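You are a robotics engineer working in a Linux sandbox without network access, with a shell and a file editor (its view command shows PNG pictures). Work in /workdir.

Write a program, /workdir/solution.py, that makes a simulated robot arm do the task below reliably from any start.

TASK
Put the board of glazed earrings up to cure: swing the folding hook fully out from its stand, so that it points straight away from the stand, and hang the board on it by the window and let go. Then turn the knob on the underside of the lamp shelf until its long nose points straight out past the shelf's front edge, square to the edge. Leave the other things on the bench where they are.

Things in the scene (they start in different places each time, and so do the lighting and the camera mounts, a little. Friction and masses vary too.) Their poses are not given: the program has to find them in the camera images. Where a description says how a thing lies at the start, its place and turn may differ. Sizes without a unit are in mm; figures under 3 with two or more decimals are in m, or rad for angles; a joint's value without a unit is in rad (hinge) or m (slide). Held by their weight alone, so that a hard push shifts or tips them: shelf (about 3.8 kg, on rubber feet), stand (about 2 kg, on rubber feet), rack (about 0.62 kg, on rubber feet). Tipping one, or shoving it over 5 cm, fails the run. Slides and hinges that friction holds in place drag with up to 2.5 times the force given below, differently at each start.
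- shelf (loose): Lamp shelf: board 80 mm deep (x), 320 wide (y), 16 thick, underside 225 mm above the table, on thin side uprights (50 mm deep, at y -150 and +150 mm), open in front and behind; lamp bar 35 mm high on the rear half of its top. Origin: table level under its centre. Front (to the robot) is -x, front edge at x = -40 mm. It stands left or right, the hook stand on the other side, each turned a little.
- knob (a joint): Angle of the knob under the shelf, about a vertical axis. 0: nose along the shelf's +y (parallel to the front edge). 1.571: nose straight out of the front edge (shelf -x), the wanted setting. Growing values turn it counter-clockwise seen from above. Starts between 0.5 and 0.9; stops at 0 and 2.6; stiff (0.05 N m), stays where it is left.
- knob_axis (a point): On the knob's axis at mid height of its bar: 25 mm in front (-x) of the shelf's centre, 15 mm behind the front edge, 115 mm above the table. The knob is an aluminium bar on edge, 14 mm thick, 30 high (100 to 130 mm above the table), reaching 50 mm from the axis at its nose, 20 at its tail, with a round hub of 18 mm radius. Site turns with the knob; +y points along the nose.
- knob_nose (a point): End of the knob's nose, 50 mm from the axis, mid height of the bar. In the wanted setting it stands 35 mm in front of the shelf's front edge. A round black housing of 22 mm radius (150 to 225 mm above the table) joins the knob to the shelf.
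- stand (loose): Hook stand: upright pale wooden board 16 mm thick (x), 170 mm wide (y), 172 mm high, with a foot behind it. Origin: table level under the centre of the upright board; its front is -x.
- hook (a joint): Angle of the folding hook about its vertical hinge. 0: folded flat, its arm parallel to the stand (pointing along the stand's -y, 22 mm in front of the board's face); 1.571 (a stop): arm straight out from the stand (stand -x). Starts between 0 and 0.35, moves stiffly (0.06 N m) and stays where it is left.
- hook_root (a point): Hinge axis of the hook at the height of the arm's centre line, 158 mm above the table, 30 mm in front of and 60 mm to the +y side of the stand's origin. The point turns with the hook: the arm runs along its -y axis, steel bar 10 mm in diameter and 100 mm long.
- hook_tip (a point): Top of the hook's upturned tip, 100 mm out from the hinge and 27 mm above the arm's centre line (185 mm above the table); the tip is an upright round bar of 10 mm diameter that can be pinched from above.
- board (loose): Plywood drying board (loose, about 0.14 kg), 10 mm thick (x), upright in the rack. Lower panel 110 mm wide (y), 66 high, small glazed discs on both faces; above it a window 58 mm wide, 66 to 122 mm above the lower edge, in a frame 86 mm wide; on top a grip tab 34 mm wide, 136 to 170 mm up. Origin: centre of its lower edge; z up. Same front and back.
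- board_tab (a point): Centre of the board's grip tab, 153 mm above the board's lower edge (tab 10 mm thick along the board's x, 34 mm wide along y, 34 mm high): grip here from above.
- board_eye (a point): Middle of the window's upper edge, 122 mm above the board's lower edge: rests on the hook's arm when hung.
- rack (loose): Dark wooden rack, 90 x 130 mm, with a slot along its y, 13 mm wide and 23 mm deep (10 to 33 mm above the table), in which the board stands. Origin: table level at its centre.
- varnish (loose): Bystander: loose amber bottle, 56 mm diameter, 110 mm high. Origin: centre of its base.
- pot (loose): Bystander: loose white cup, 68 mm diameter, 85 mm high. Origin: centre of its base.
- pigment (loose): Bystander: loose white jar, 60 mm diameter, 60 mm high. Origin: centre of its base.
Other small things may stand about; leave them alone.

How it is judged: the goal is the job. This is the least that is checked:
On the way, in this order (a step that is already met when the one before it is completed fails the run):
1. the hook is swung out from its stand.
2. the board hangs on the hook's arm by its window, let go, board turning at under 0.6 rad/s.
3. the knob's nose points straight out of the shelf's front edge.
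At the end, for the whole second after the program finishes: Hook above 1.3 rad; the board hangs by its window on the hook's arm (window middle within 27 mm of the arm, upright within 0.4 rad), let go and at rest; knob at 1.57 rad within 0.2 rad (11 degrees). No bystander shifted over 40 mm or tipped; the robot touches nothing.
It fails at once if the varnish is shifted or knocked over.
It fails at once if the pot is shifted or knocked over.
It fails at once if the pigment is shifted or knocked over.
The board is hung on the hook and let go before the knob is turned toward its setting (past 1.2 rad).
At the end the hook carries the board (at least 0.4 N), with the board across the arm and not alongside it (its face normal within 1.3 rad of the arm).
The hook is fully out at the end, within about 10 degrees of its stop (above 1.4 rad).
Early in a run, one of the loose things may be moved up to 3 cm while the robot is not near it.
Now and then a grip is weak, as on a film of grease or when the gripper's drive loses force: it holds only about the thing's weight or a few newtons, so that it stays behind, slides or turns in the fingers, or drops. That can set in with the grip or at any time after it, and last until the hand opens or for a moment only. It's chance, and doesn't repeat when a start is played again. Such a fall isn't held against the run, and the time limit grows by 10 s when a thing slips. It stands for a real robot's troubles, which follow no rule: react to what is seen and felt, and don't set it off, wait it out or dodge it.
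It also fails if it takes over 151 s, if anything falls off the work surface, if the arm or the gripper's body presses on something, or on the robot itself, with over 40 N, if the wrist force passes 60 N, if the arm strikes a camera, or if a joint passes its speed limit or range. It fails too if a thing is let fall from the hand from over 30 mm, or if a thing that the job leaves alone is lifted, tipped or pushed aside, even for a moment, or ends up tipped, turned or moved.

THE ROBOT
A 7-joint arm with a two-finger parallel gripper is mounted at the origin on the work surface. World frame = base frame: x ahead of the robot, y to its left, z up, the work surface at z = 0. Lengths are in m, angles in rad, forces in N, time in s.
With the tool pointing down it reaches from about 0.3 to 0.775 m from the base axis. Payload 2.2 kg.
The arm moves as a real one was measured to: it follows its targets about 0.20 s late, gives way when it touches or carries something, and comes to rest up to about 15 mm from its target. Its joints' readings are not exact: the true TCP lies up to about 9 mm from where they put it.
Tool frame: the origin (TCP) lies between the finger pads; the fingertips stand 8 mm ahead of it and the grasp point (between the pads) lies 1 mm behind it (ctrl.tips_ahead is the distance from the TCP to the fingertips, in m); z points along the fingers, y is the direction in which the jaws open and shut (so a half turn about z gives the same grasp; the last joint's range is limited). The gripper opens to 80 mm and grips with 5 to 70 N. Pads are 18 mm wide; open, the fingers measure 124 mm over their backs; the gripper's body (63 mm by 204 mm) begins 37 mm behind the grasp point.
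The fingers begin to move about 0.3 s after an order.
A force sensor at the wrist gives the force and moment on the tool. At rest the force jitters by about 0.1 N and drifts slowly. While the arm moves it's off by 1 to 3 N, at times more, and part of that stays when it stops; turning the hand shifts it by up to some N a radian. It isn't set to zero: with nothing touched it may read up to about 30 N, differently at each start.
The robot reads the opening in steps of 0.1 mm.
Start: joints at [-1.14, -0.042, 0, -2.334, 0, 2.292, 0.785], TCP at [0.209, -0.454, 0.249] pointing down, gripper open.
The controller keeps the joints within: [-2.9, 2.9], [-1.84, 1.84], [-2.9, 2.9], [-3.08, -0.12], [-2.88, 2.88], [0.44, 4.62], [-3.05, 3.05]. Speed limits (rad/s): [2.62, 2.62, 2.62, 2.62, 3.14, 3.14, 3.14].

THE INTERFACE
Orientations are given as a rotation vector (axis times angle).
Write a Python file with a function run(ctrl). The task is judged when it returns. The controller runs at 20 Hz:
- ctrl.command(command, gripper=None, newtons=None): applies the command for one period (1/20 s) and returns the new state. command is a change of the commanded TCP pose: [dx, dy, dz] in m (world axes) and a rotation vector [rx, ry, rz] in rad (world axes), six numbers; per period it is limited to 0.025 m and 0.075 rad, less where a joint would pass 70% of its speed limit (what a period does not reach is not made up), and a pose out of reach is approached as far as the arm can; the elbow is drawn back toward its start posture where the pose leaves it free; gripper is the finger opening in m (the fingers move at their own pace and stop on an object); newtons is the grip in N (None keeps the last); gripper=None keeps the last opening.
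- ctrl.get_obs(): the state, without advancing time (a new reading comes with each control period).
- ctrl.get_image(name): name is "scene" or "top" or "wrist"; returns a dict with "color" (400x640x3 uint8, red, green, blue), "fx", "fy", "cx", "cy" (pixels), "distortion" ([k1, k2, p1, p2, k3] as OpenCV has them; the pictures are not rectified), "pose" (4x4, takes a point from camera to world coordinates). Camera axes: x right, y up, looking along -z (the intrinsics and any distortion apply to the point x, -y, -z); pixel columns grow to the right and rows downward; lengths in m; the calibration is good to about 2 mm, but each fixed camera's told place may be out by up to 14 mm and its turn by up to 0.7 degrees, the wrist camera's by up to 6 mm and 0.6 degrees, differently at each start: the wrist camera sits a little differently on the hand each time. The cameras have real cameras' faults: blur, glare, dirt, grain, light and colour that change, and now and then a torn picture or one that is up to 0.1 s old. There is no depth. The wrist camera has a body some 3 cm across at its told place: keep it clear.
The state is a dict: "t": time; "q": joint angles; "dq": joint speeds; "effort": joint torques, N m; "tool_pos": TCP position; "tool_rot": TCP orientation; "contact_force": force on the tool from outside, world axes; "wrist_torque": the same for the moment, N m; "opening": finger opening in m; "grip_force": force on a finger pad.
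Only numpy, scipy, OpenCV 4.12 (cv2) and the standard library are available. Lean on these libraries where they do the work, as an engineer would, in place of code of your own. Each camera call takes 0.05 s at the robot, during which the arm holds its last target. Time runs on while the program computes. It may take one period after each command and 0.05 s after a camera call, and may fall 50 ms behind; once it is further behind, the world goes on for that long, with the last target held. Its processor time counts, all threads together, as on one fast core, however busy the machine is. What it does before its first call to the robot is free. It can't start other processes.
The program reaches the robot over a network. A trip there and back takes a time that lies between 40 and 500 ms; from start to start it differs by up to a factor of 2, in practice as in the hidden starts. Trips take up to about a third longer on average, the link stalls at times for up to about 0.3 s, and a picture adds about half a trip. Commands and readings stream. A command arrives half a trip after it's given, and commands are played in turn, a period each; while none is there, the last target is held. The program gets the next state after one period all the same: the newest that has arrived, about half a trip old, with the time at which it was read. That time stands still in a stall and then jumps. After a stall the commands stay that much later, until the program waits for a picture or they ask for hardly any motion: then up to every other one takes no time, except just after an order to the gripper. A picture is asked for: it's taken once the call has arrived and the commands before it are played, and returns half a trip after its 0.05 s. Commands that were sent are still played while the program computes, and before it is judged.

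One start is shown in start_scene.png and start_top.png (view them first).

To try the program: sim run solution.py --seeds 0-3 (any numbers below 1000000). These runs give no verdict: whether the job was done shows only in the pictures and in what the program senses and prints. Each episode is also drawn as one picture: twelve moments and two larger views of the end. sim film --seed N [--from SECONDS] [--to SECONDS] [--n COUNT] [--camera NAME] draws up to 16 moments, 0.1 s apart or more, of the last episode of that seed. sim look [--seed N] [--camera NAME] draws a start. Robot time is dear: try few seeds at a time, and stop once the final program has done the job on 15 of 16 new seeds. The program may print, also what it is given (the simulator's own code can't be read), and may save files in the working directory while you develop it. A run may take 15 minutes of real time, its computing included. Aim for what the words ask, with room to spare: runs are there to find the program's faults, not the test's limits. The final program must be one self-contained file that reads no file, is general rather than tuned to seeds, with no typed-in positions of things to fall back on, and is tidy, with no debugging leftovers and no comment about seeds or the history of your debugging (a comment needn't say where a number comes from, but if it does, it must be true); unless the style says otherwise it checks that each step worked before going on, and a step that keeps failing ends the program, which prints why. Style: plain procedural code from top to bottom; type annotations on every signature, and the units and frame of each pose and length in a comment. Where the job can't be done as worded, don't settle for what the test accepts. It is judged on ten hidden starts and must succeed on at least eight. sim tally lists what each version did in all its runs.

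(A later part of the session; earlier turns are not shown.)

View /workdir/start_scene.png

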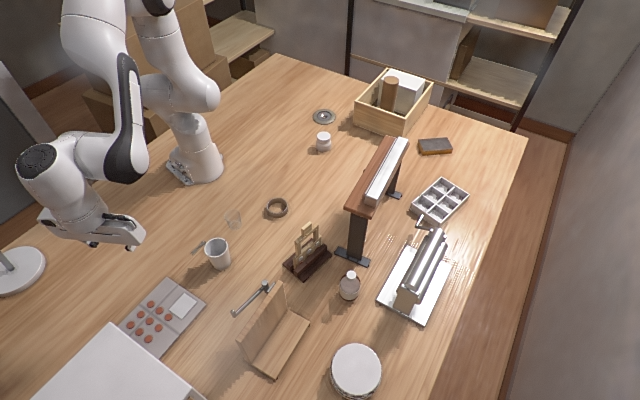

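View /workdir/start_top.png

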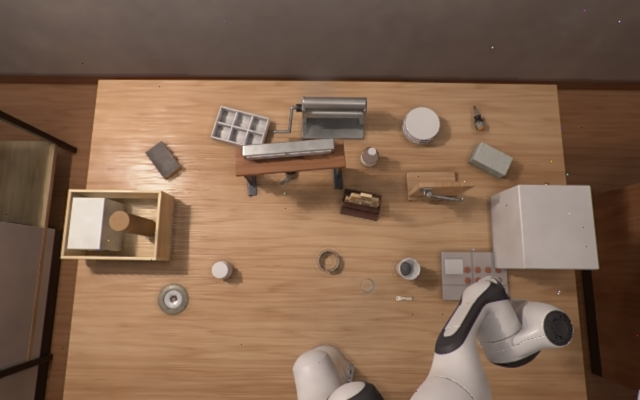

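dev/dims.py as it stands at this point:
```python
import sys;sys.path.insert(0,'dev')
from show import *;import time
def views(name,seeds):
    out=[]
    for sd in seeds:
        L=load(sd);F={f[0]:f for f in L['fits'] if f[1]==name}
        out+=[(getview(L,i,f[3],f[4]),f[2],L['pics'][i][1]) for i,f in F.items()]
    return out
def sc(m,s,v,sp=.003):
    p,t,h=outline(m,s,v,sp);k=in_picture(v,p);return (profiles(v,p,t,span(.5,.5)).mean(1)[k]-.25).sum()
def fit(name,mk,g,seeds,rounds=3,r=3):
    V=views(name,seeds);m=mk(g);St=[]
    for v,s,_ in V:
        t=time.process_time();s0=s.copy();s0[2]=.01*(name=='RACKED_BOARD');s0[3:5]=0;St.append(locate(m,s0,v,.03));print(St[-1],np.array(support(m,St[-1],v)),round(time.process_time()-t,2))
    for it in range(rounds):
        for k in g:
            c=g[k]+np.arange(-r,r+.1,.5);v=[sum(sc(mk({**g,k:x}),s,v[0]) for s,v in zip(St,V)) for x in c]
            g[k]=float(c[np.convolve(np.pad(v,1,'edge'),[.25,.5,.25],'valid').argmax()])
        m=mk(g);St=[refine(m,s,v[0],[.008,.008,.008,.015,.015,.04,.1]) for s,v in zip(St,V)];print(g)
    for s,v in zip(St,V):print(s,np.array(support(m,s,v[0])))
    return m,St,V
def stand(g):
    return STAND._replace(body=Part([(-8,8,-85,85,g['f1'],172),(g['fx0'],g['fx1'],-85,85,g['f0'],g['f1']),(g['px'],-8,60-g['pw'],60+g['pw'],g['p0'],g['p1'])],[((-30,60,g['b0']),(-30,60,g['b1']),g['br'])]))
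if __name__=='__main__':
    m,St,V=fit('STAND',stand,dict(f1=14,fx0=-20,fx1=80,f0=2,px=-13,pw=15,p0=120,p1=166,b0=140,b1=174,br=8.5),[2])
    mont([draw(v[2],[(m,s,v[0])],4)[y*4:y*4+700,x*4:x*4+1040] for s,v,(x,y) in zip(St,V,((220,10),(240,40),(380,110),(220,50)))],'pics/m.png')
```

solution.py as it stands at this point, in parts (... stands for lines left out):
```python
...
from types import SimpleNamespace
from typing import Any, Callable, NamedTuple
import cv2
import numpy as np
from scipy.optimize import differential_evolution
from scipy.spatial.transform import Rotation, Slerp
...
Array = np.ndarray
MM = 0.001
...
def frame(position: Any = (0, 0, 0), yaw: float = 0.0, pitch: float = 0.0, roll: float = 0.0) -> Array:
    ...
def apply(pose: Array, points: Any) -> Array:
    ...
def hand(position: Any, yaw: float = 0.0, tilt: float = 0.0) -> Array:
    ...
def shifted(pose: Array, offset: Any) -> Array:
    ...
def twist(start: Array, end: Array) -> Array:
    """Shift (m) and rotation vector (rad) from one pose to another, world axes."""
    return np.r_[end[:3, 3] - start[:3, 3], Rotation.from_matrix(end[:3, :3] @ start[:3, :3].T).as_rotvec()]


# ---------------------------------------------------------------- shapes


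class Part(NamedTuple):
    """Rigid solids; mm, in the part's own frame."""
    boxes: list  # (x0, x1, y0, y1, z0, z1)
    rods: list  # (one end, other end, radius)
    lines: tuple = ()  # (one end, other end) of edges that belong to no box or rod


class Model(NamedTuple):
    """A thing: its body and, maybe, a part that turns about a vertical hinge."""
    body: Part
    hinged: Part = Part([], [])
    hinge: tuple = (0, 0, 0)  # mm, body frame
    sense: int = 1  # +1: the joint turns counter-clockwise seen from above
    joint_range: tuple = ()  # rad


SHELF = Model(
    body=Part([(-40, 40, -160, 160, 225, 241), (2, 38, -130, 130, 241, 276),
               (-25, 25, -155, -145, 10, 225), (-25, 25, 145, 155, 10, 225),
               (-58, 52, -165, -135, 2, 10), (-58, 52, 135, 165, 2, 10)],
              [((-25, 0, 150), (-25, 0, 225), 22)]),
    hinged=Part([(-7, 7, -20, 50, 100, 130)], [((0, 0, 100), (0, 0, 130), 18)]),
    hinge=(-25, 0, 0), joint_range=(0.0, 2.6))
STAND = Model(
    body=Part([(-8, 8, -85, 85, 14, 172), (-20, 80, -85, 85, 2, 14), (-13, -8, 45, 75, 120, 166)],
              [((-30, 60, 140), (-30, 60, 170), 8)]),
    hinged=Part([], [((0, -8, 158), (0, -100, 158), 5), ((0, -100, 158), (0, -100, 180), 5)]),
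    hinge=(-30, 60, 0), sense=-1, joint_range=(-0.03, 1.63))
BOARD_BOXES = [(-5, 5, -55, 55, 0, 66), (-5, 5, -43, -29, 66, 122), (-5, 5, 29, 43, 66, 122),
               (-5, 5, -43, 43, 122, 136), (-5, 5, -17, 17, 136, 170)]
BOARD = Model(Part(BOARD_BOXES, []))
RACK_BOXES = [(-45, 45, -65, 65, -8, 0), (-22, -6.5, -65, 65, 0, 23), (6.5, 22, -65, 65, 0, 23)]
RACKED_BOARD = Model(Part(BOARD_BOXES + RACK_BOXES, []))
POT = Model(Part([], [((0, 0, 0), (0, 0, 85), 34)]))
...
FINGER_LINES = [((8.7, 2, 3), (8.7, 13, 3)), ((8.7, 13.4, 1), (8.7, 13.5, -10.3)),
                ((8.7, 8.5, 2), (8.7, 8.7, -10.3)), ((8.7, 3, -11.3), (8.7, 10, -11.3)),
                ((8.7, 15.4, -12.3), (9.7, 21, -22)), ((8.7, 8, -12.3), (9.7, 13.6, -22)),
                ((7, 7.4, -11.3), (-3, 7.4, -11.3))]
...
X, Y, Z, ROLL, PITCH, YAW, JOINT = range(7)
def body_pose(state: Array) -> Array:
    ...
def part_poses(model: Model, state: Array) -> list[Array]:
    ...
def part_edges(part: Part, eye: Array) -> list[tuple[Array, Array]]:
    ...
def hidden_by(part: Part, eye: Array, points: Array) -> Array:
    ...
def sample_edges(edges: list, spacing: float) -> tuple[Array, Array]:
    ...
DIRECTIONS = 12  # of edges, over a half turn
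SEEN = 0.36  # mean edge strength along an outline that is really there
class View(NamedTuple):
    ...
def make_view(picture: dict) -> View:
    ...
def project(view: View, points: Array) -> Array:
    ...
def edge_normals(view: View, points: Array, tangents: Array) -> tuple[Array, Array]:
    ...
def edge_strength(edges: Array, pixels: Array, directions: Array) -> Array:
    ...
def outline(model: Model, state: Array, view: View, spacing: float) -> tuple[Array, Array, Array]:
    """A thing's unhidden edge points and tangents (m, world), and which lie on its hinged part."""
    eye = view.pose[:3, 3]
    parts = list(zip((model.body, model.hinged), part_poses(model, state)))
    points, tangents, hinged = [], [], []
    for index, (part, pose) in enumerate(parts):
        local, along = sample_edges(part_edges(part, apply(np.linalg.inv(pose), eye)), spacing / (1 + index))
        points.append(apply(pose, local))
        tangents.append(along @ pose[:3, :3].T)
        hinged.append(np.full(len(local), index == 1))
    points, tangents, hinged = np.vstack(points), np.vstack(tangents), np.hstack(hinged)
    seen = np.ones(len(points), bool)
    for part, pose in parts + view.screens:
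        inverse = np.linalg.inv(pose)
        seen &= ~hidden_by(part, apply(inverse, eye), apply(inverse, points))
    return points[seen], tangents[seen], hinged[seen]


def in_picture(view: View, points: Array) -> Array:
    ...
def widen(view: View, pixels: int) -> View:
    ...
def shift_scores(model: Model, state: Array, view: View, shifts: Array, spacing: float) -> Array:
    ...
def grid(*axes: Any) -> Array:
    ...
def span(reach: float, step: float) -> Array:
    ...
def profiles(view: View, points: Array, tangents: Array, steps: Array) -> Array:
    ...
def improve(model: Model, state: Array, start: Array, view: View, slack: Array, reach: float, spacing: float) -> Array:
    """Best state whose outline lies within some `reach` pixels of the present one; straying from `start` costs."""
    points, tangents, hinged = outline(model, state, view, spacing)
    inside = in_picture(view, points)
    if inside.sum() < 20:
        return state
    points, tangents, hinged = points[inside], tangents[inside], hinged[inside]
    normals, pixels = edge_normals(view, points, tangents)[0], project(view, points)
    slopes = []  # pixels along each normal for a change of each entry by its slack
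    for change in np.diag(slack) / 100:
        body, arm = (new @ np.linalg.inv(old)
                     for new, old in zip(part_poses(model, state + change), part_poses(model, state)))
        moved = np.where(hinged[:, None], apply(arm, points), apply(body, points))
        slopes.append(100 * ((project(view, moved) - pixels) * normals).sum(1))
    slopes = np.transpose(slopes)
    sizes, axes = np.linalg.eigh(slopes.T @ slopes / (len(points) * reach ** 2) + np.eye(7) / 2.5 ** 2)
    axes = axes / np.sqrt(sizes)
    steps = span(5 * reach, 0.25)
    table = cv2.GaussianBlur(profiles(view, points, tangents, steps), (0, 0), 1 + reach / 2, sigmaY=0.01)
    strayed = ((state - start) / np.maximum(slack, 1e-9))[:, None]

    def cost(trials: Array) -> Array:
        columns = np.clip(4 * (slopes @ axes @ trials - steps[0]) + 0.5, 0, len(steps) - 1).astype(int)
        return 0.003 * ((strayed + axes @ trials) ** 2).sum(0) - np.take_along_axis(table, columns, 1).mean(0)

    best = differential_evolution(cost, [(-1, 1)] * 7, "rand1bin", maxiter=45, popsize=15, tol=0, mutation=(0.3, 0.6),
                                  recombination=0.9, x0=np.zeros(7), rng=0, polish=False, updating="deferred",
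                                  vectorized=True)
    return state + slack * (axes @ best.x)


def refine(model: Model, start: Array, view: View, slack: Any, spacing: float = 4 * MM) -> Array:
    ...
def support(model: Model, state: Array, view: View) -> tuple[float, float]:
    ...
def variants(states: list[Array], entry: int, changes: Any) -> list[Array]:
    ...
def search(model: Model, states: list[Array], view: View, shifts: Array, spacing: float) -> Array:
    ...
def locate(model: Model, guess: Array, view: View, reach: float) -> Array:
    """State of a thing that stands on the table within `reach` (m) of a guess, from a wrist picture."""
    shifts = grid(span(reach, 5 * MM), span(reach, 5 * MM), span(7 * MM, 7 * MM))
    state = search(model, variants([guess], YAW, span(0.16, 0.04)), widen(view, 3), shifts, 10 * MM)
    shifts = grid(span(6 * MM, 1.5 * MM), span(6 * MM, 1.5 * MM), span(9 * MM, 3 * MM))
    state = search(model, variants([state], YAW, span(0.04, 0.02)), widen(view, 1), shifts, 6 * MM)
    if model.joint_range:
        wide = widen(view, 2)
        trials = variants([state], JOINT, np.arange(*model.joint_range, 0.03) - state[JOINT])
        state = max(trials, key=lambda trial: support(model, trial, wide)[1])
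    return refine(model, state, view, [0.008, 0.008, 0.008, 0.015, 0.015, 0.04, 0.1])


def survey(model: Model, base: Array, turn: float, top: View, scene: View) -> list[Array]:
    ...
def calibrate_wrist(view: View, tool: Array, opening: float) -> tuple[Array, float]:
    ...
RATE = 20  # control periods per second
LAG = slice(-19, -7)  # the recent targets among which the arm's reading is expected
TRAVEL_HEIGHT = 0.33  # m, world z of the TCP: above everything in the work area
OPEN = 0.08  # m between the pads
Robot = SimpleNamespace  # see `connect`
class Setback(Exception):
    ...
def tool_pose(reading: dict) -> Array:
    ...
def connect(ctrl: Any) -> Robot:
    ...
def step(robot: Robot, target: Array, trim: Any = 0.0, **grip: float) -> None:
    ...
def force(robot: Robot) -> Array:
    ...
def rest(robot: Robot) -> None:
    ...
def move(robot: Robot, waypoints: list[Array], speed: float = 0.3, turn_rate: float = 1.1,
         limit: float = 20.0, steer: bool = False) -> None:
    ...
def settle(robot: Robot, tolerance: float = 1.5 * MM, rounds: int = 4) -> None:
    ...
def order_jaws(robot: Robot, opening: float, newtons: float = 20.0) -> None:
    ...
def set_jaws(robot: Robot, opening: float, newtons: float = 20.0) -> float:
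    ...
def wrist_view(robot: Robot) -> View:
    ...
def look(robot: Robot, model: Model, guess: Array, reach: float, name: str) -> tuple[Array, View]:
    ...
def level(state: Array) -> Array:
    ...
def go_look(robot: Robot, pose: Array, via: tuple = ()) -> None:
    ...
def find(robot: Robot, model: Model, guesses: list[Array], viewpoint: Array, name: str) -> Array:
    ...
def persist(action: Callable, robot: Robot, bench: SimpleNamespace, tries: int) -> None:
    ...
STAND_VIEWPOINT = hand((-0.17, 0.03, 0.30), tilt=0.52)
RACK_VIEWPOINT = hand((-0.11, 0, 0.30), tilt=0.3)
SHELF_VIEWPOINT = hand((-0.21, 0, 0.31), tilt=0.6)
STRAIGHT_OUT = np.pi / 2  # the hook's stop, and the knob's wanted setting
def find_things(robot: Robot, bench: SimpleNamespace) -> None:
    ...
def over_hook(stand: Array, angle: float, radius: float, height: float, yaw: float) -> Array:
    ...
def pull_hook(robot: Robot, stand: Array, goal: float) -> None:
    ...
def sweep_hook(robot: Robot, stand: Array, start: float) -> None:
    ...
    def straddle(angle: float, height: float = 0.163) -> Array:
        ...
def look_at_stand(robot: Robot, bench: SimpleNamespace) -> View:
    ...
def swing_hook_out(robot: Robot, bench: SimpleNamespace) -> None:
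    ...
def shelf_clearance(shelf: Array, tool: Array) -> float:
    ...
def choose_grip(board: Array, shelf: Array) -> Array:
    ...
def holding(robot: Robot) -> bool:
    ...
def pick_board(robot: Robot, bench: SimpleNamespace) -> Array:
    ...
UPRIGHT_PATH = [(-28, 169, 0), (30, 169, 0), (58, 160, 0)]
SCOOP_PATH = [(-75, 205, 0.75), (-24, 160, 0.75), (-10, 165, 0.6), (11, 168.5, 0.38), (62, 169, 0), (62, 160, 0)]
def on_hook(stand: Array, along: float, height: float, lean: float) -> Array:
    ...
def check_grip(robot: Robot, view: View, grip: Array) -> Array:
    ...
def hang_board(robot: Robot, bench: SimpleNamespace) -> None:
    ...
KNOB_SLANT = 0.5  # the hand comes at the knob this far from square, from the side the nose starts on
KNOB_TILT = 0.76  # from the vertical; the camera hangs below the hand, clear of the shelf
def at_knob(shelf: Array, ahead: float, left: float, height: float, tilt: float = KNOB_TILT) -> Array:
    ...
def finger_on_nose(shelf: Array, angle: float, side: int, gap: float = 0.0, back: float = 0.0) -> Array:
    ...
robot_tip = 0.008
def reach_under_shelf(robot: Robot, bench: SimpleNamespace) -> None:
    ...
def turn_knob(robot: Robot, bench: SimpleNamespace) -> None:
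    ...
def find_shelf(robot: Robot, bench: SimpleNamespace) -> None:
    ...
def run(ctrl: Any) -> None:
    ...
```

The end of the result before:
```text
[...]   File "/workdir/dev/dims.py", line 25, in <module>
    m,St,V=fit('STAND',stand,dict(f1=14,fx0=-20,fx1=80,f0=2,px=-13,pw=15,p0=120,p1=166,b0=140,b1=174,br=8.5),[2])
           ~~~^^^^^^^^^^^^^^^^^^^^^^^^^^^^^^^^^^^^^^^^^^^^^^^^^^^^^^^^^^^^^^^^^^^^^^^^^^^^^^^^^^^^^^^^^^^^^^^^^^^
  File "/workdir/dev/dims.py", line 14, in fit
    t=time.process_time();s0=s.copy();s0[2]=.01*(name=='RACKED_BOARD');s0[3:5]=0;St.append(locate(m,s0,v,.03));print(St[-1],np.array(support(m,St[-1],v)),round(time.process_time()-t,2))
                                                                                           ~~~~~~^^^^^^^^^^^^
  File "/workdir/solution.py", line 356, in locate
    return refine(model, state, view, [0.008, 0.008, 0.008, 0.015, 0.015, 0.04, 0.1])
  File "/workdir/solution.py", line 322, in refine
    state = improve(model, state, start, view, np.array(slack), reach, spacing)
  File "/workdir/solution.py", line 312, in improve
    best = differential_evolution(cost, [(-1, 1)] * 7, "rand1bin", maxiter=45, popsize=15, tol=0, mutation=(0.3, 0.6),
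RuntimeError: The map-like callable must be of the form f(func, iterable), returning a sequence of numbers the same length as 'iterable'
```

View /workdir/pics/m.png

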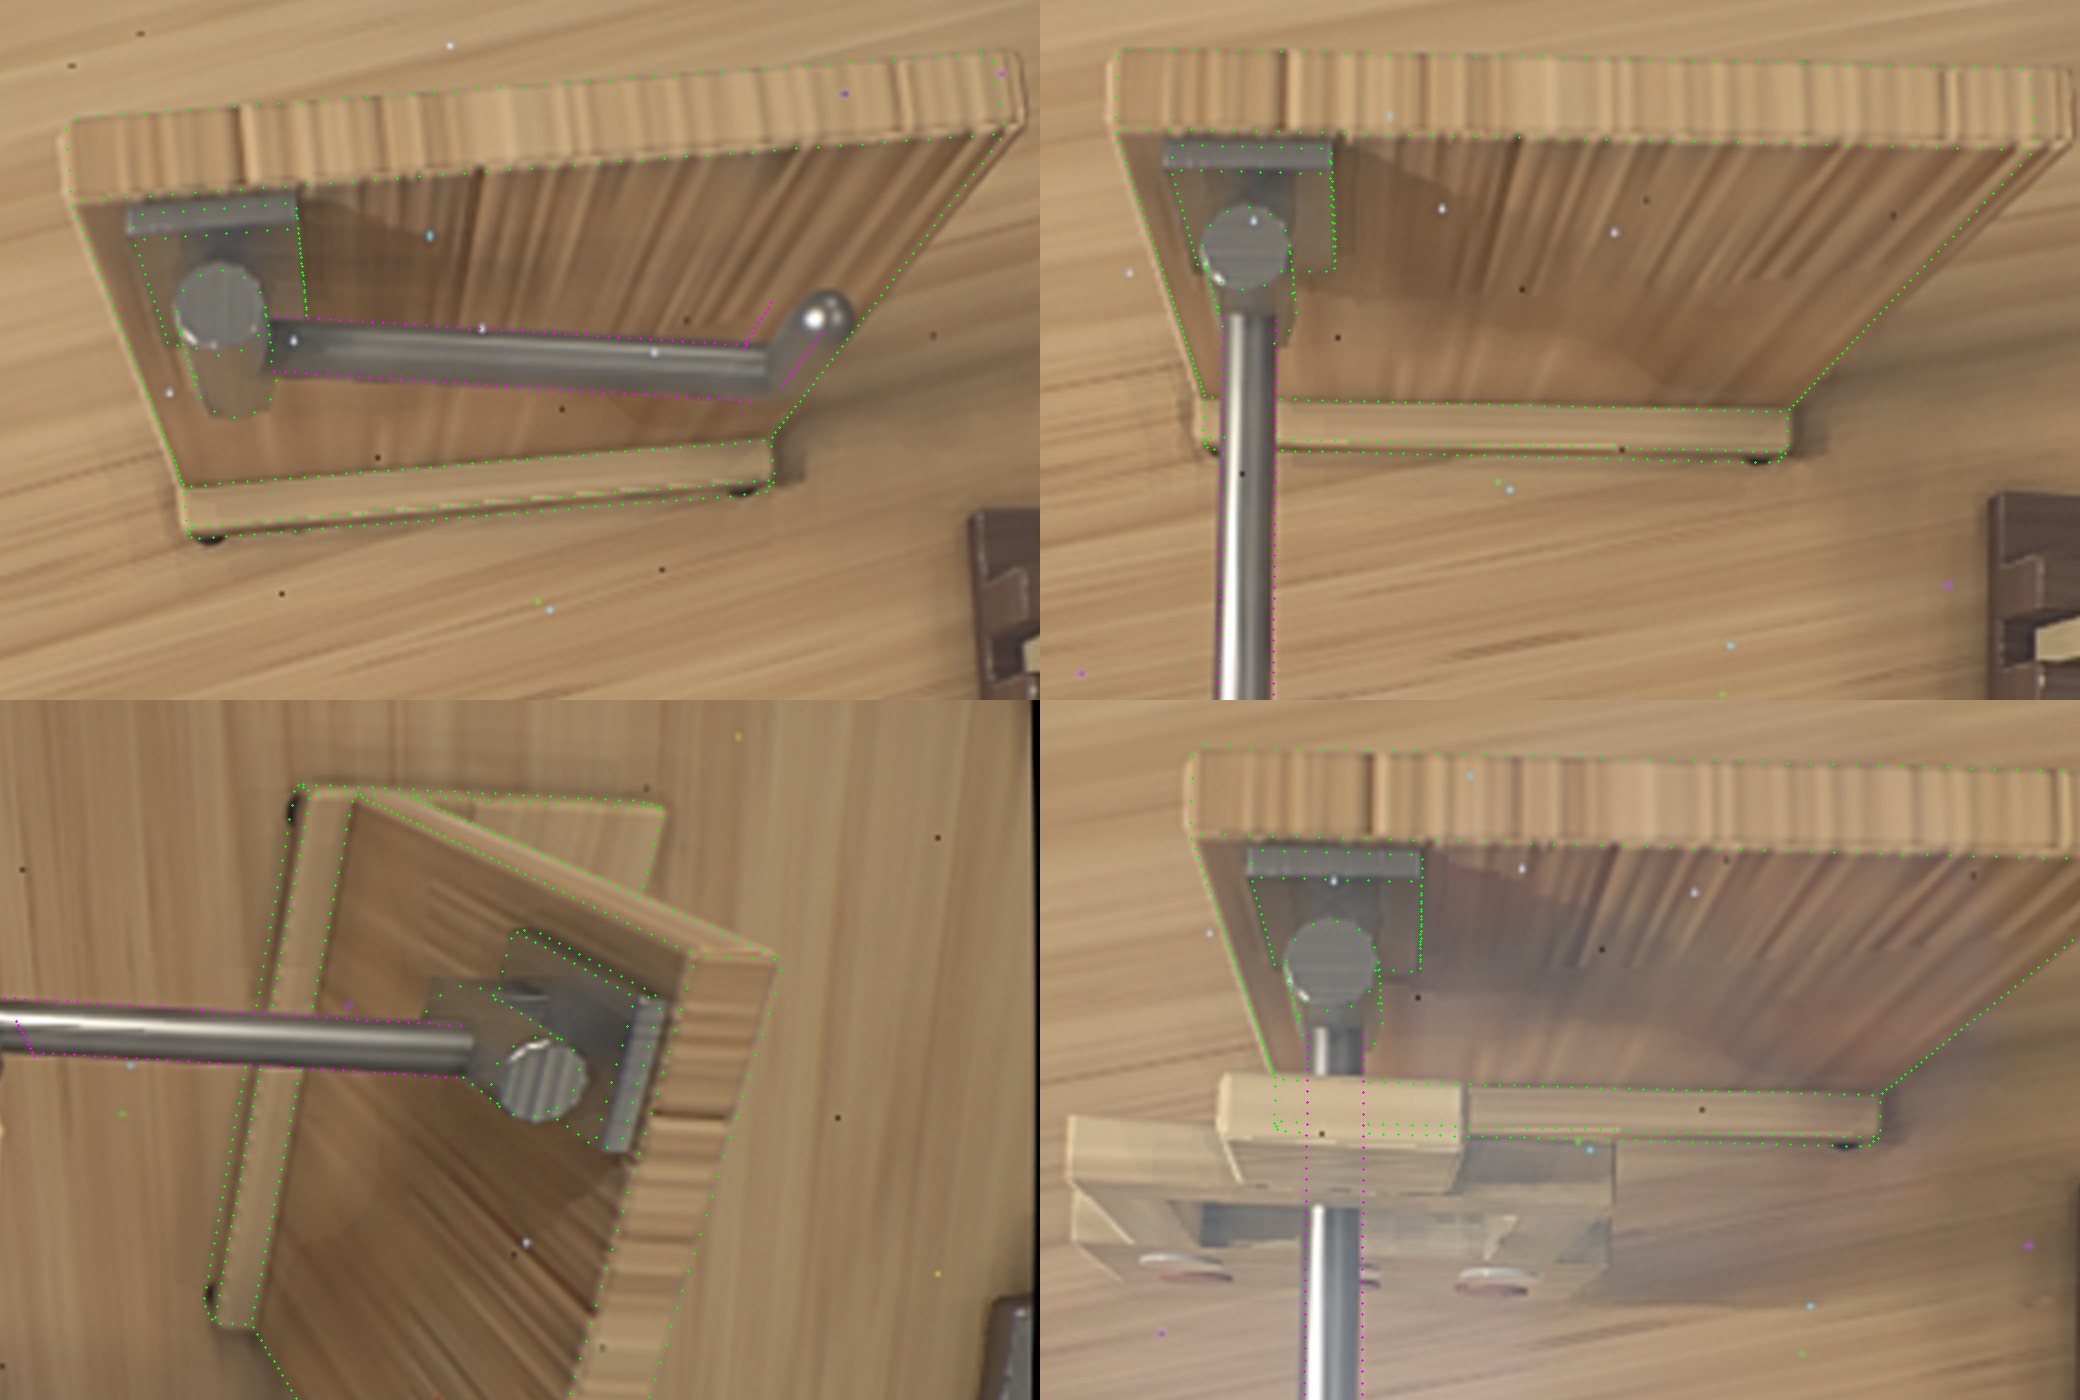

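```bash
cd /workdir; python3 - <<'E'
s=open('solution.py').read()
a=s.index('    best = differential_evolution');b=s.index('    return state + slack')
s=s[:a]+'''    best = differential_evolution(cost, [(-1, 1)] * 7, strategy="rand1bin", maxiter=45, popsize=15, tol=0,
                                  mutation=(0.3, 0.6), recombination=0.9, x0=np.zeros(7), rng=0, polish=False,
                                  updating="deferred", vectorized=True)
'''+s[b:]
open('solution.py','w').write(s)
E
python3 dev/dims.py
```

View /workdir/pics/m.png

```text
[ 0.578  0.196 -0.004 -0.002 -0.002 -0.191  0.147] [0.555 0.576] 0.42
[ 0.578  0.201 -0.011  0.001  0.009 -0.211  1.55 ] [0.556 0.585] 0.42
[ 0.583  0.189 -0.001  0.009 -0.008 -0.212  1.58 ] [0.556 0.524] 0.44
[ 0.578  0.201 -0.01   0.003  0.001 -0.208  1.551] [0.547 0.429] 0.42
{'f1': 14.0, 'fx0': -20.0, 'fx1': 81.0, 'f0': 4.0, 'px': -12.5, 'pw': 15.5, 'p0': 119.0, 'p1': 169.0, 'b0': 139.5, 'b1': 172.0, 'br': 8.5}
{'f1': 14.0, 'fx0': -20.5, 'fx1': 81.5, 'f0': 7.0, 'px': -13.0, 'pw': 15.5, 'p0': 121.0, 'p1': 169.5, 'b0': 139.5, 'b1': 172.5, 'br': 8.5}
{'f1': 14.0, 'fx0': -20.0, 'fx1': 81.5, 'f0': 10.0, 'px': -13.5, 'pw': 15.5, 'p0': 120.0, 'p1': 170.0, 'b0': 140.0, 'b1': 172.5, 'br': 8.5}
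[ 0.58   0.196 -0.009 -0.007  0.003 -0.189  0.154] [0.59  0.576]
[ 0.578  0.201 -0.011 -0.001  0.008 -0.21   1.549] [0.578 0.581]
[ 0.584  0.189 -0.004  0.018 -0.006 -0.205  1.589] [0.565 0.529]
[ 0.578  0.2   -0.01   0.001  0.002 -0.207  1.549] [0.557 0.432]
```

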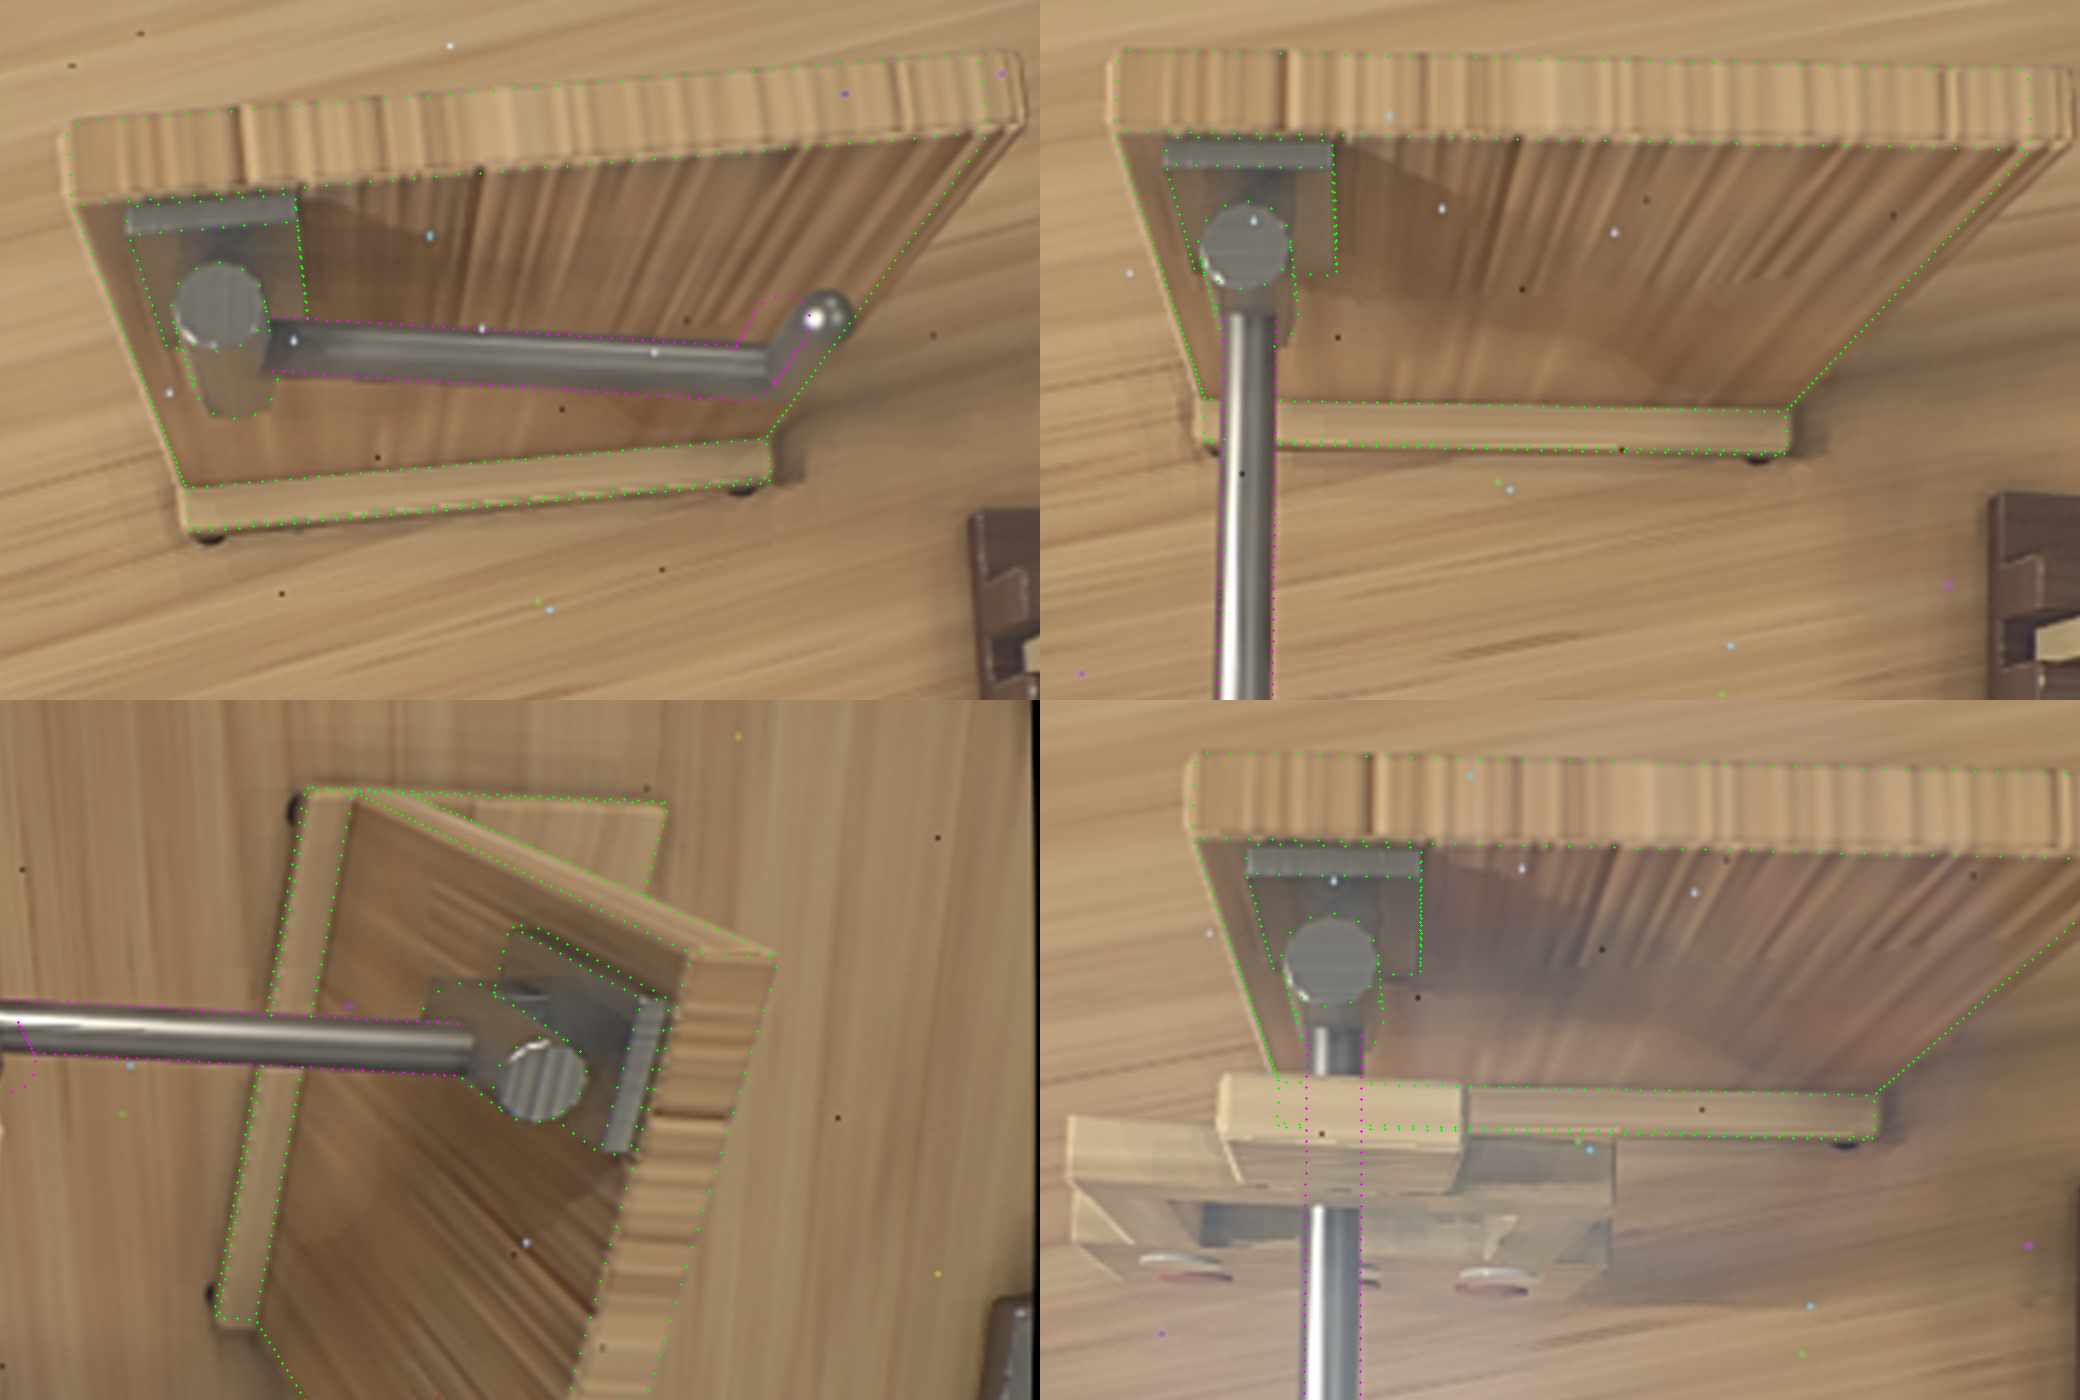

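```bash
cd /workdir; python3 - <<'E'
s=open('solution.py').read()
s=s.replace("spacing / (1 + index))","spacing / (1, 4)[index])")
s=s.replace('''and which lie on its hinged part."""''','''and which lie on its hinged part.

    The hinged part, which is the one to be touched and has the clearest edges, is sampled more densely.
    """''')
a=s.index('STAND = Model(');b=s.index('    hinge=(-30')
s=s[:a]+'''STAND = Model(
    body=Part([(-8, 8, -84.5, 84.5, 14, 172), (-20, 80, -84.5, 84.5, 4, 14), (-13, -8, 45, 75, 120, 167)], []),
    hinged=Part([], [((0, 0, 140), (0, 0, 173), 8), ((0, -8, 158), (0, -100, 158), 5),
                     ((0, -100, 158), (0, -100, 180), 5)]),
'''+s[b:]
a=s.index('    shifts = grid(span(6 * MM, 1.5');b=s.index('    return refine(model, state, view, [0.008')
s=s[:a]+'''    if model.joint_range:
        wide = widen(view, 4)
        trials = variants([state], JOINT, np.arange(*model.joint_range, 0.04) - state[JOINT])
        state = max(trials, key=lambda trial: support(model, trial, wide)[1])
    shifts = grid(span(7.5 * MM, 1.5 * MM), span(7.5 * MM, 1.5 * MM), span(12 * MM, 3 * MM))
    state = search(model, variants([state], YAW, span(0.04, 0.02)), widen(view, 1), shifts, 6 * MM)
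'''+s[b:]
open('solution.py','w').write(s)
s=open('dev/dims.py').read()
a=s.index('def stand');b=s.index("if __name__")
s=s[:a]+'''def stand(g):
    return STAND._replace(body=Part([(-8,8,-84.5,84.5,g['f1'],172),(g['fx0'],g['fx1'],-84.5,84.5,4,g['f1']),(g['px'],-8,60-g['pw'],60+g['pw'],g['p0'],g['p1'])],[]),hinged=Part([],[((0,0,g['b0']),(0,0,g['b1']),g['br'])]+STAND.hinged.rods[1:]))
'''+s[b:].replace('f0=2,','').replace('br=8.5','br=8')
open('dev/dims.py','w').write(s)
E
python3 dev/dims.py
```

View /workdir/pics/m.png

```text
[ 0.578  0.196 -0.004 -0.003 -0.003 -0.19   0.144] [0.545 0.604] 0.59
[ 0.577  0.201 -0.009  0.     0.003 -0.204  1.56 ] [0.551 0.578] 0.68
[ 0.583  0.189 -0.003  0.015 -0.004 -0.204  1.589] [0.538 0.564] 0.69
[ 0.577  0.201 -0.008  0.001 -0.001 -0.202  1.558] [0.539 0.475] 0.68
{'f1': 14.0, 'fx0': -20.0, 'fx1': 81.5, 'px': -12.0, 'pw': 15.5, 'p0': 119.0, 'p1': 169.0, 'b0': 139.0, 'b1': 173.5, 'br': 8.0}
{'f1': 14.0, 'fx0': -20.0, 'fx1': 81.5, 'px': -13.0, 'pw': 15.5, 'p0': 121.5, 'p1': 170.0, 'b0': 139.0, 'b1': 173.5, 'br': 8.0}
{'f1': 14.0, 'fx0': -20.0, 'fx1': 82.0, 'px': -13.5, 'pw': 15.5, 'p0': 120.5, 'p1': 170.5, 'b0': 139.0, 'b1': 173.5, 'br': 8.0}
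[ 0.578  0.196 -0.003 -0.003 -0.004 -0.192  0.141] [0.56  0.601]
[ 0.577  0.201 -0.008  0.001  0.002 -0.203  1.558] [0.56  0.576]
[ 0.584  0.189 -0.004  0.017 -0.002 -0.203  1.59 ] [0.547 0.565]
[ 0.578  0.201 -0.009  0.005 -0.002 -0.202  1.557] [0.546 0.49 ]
```

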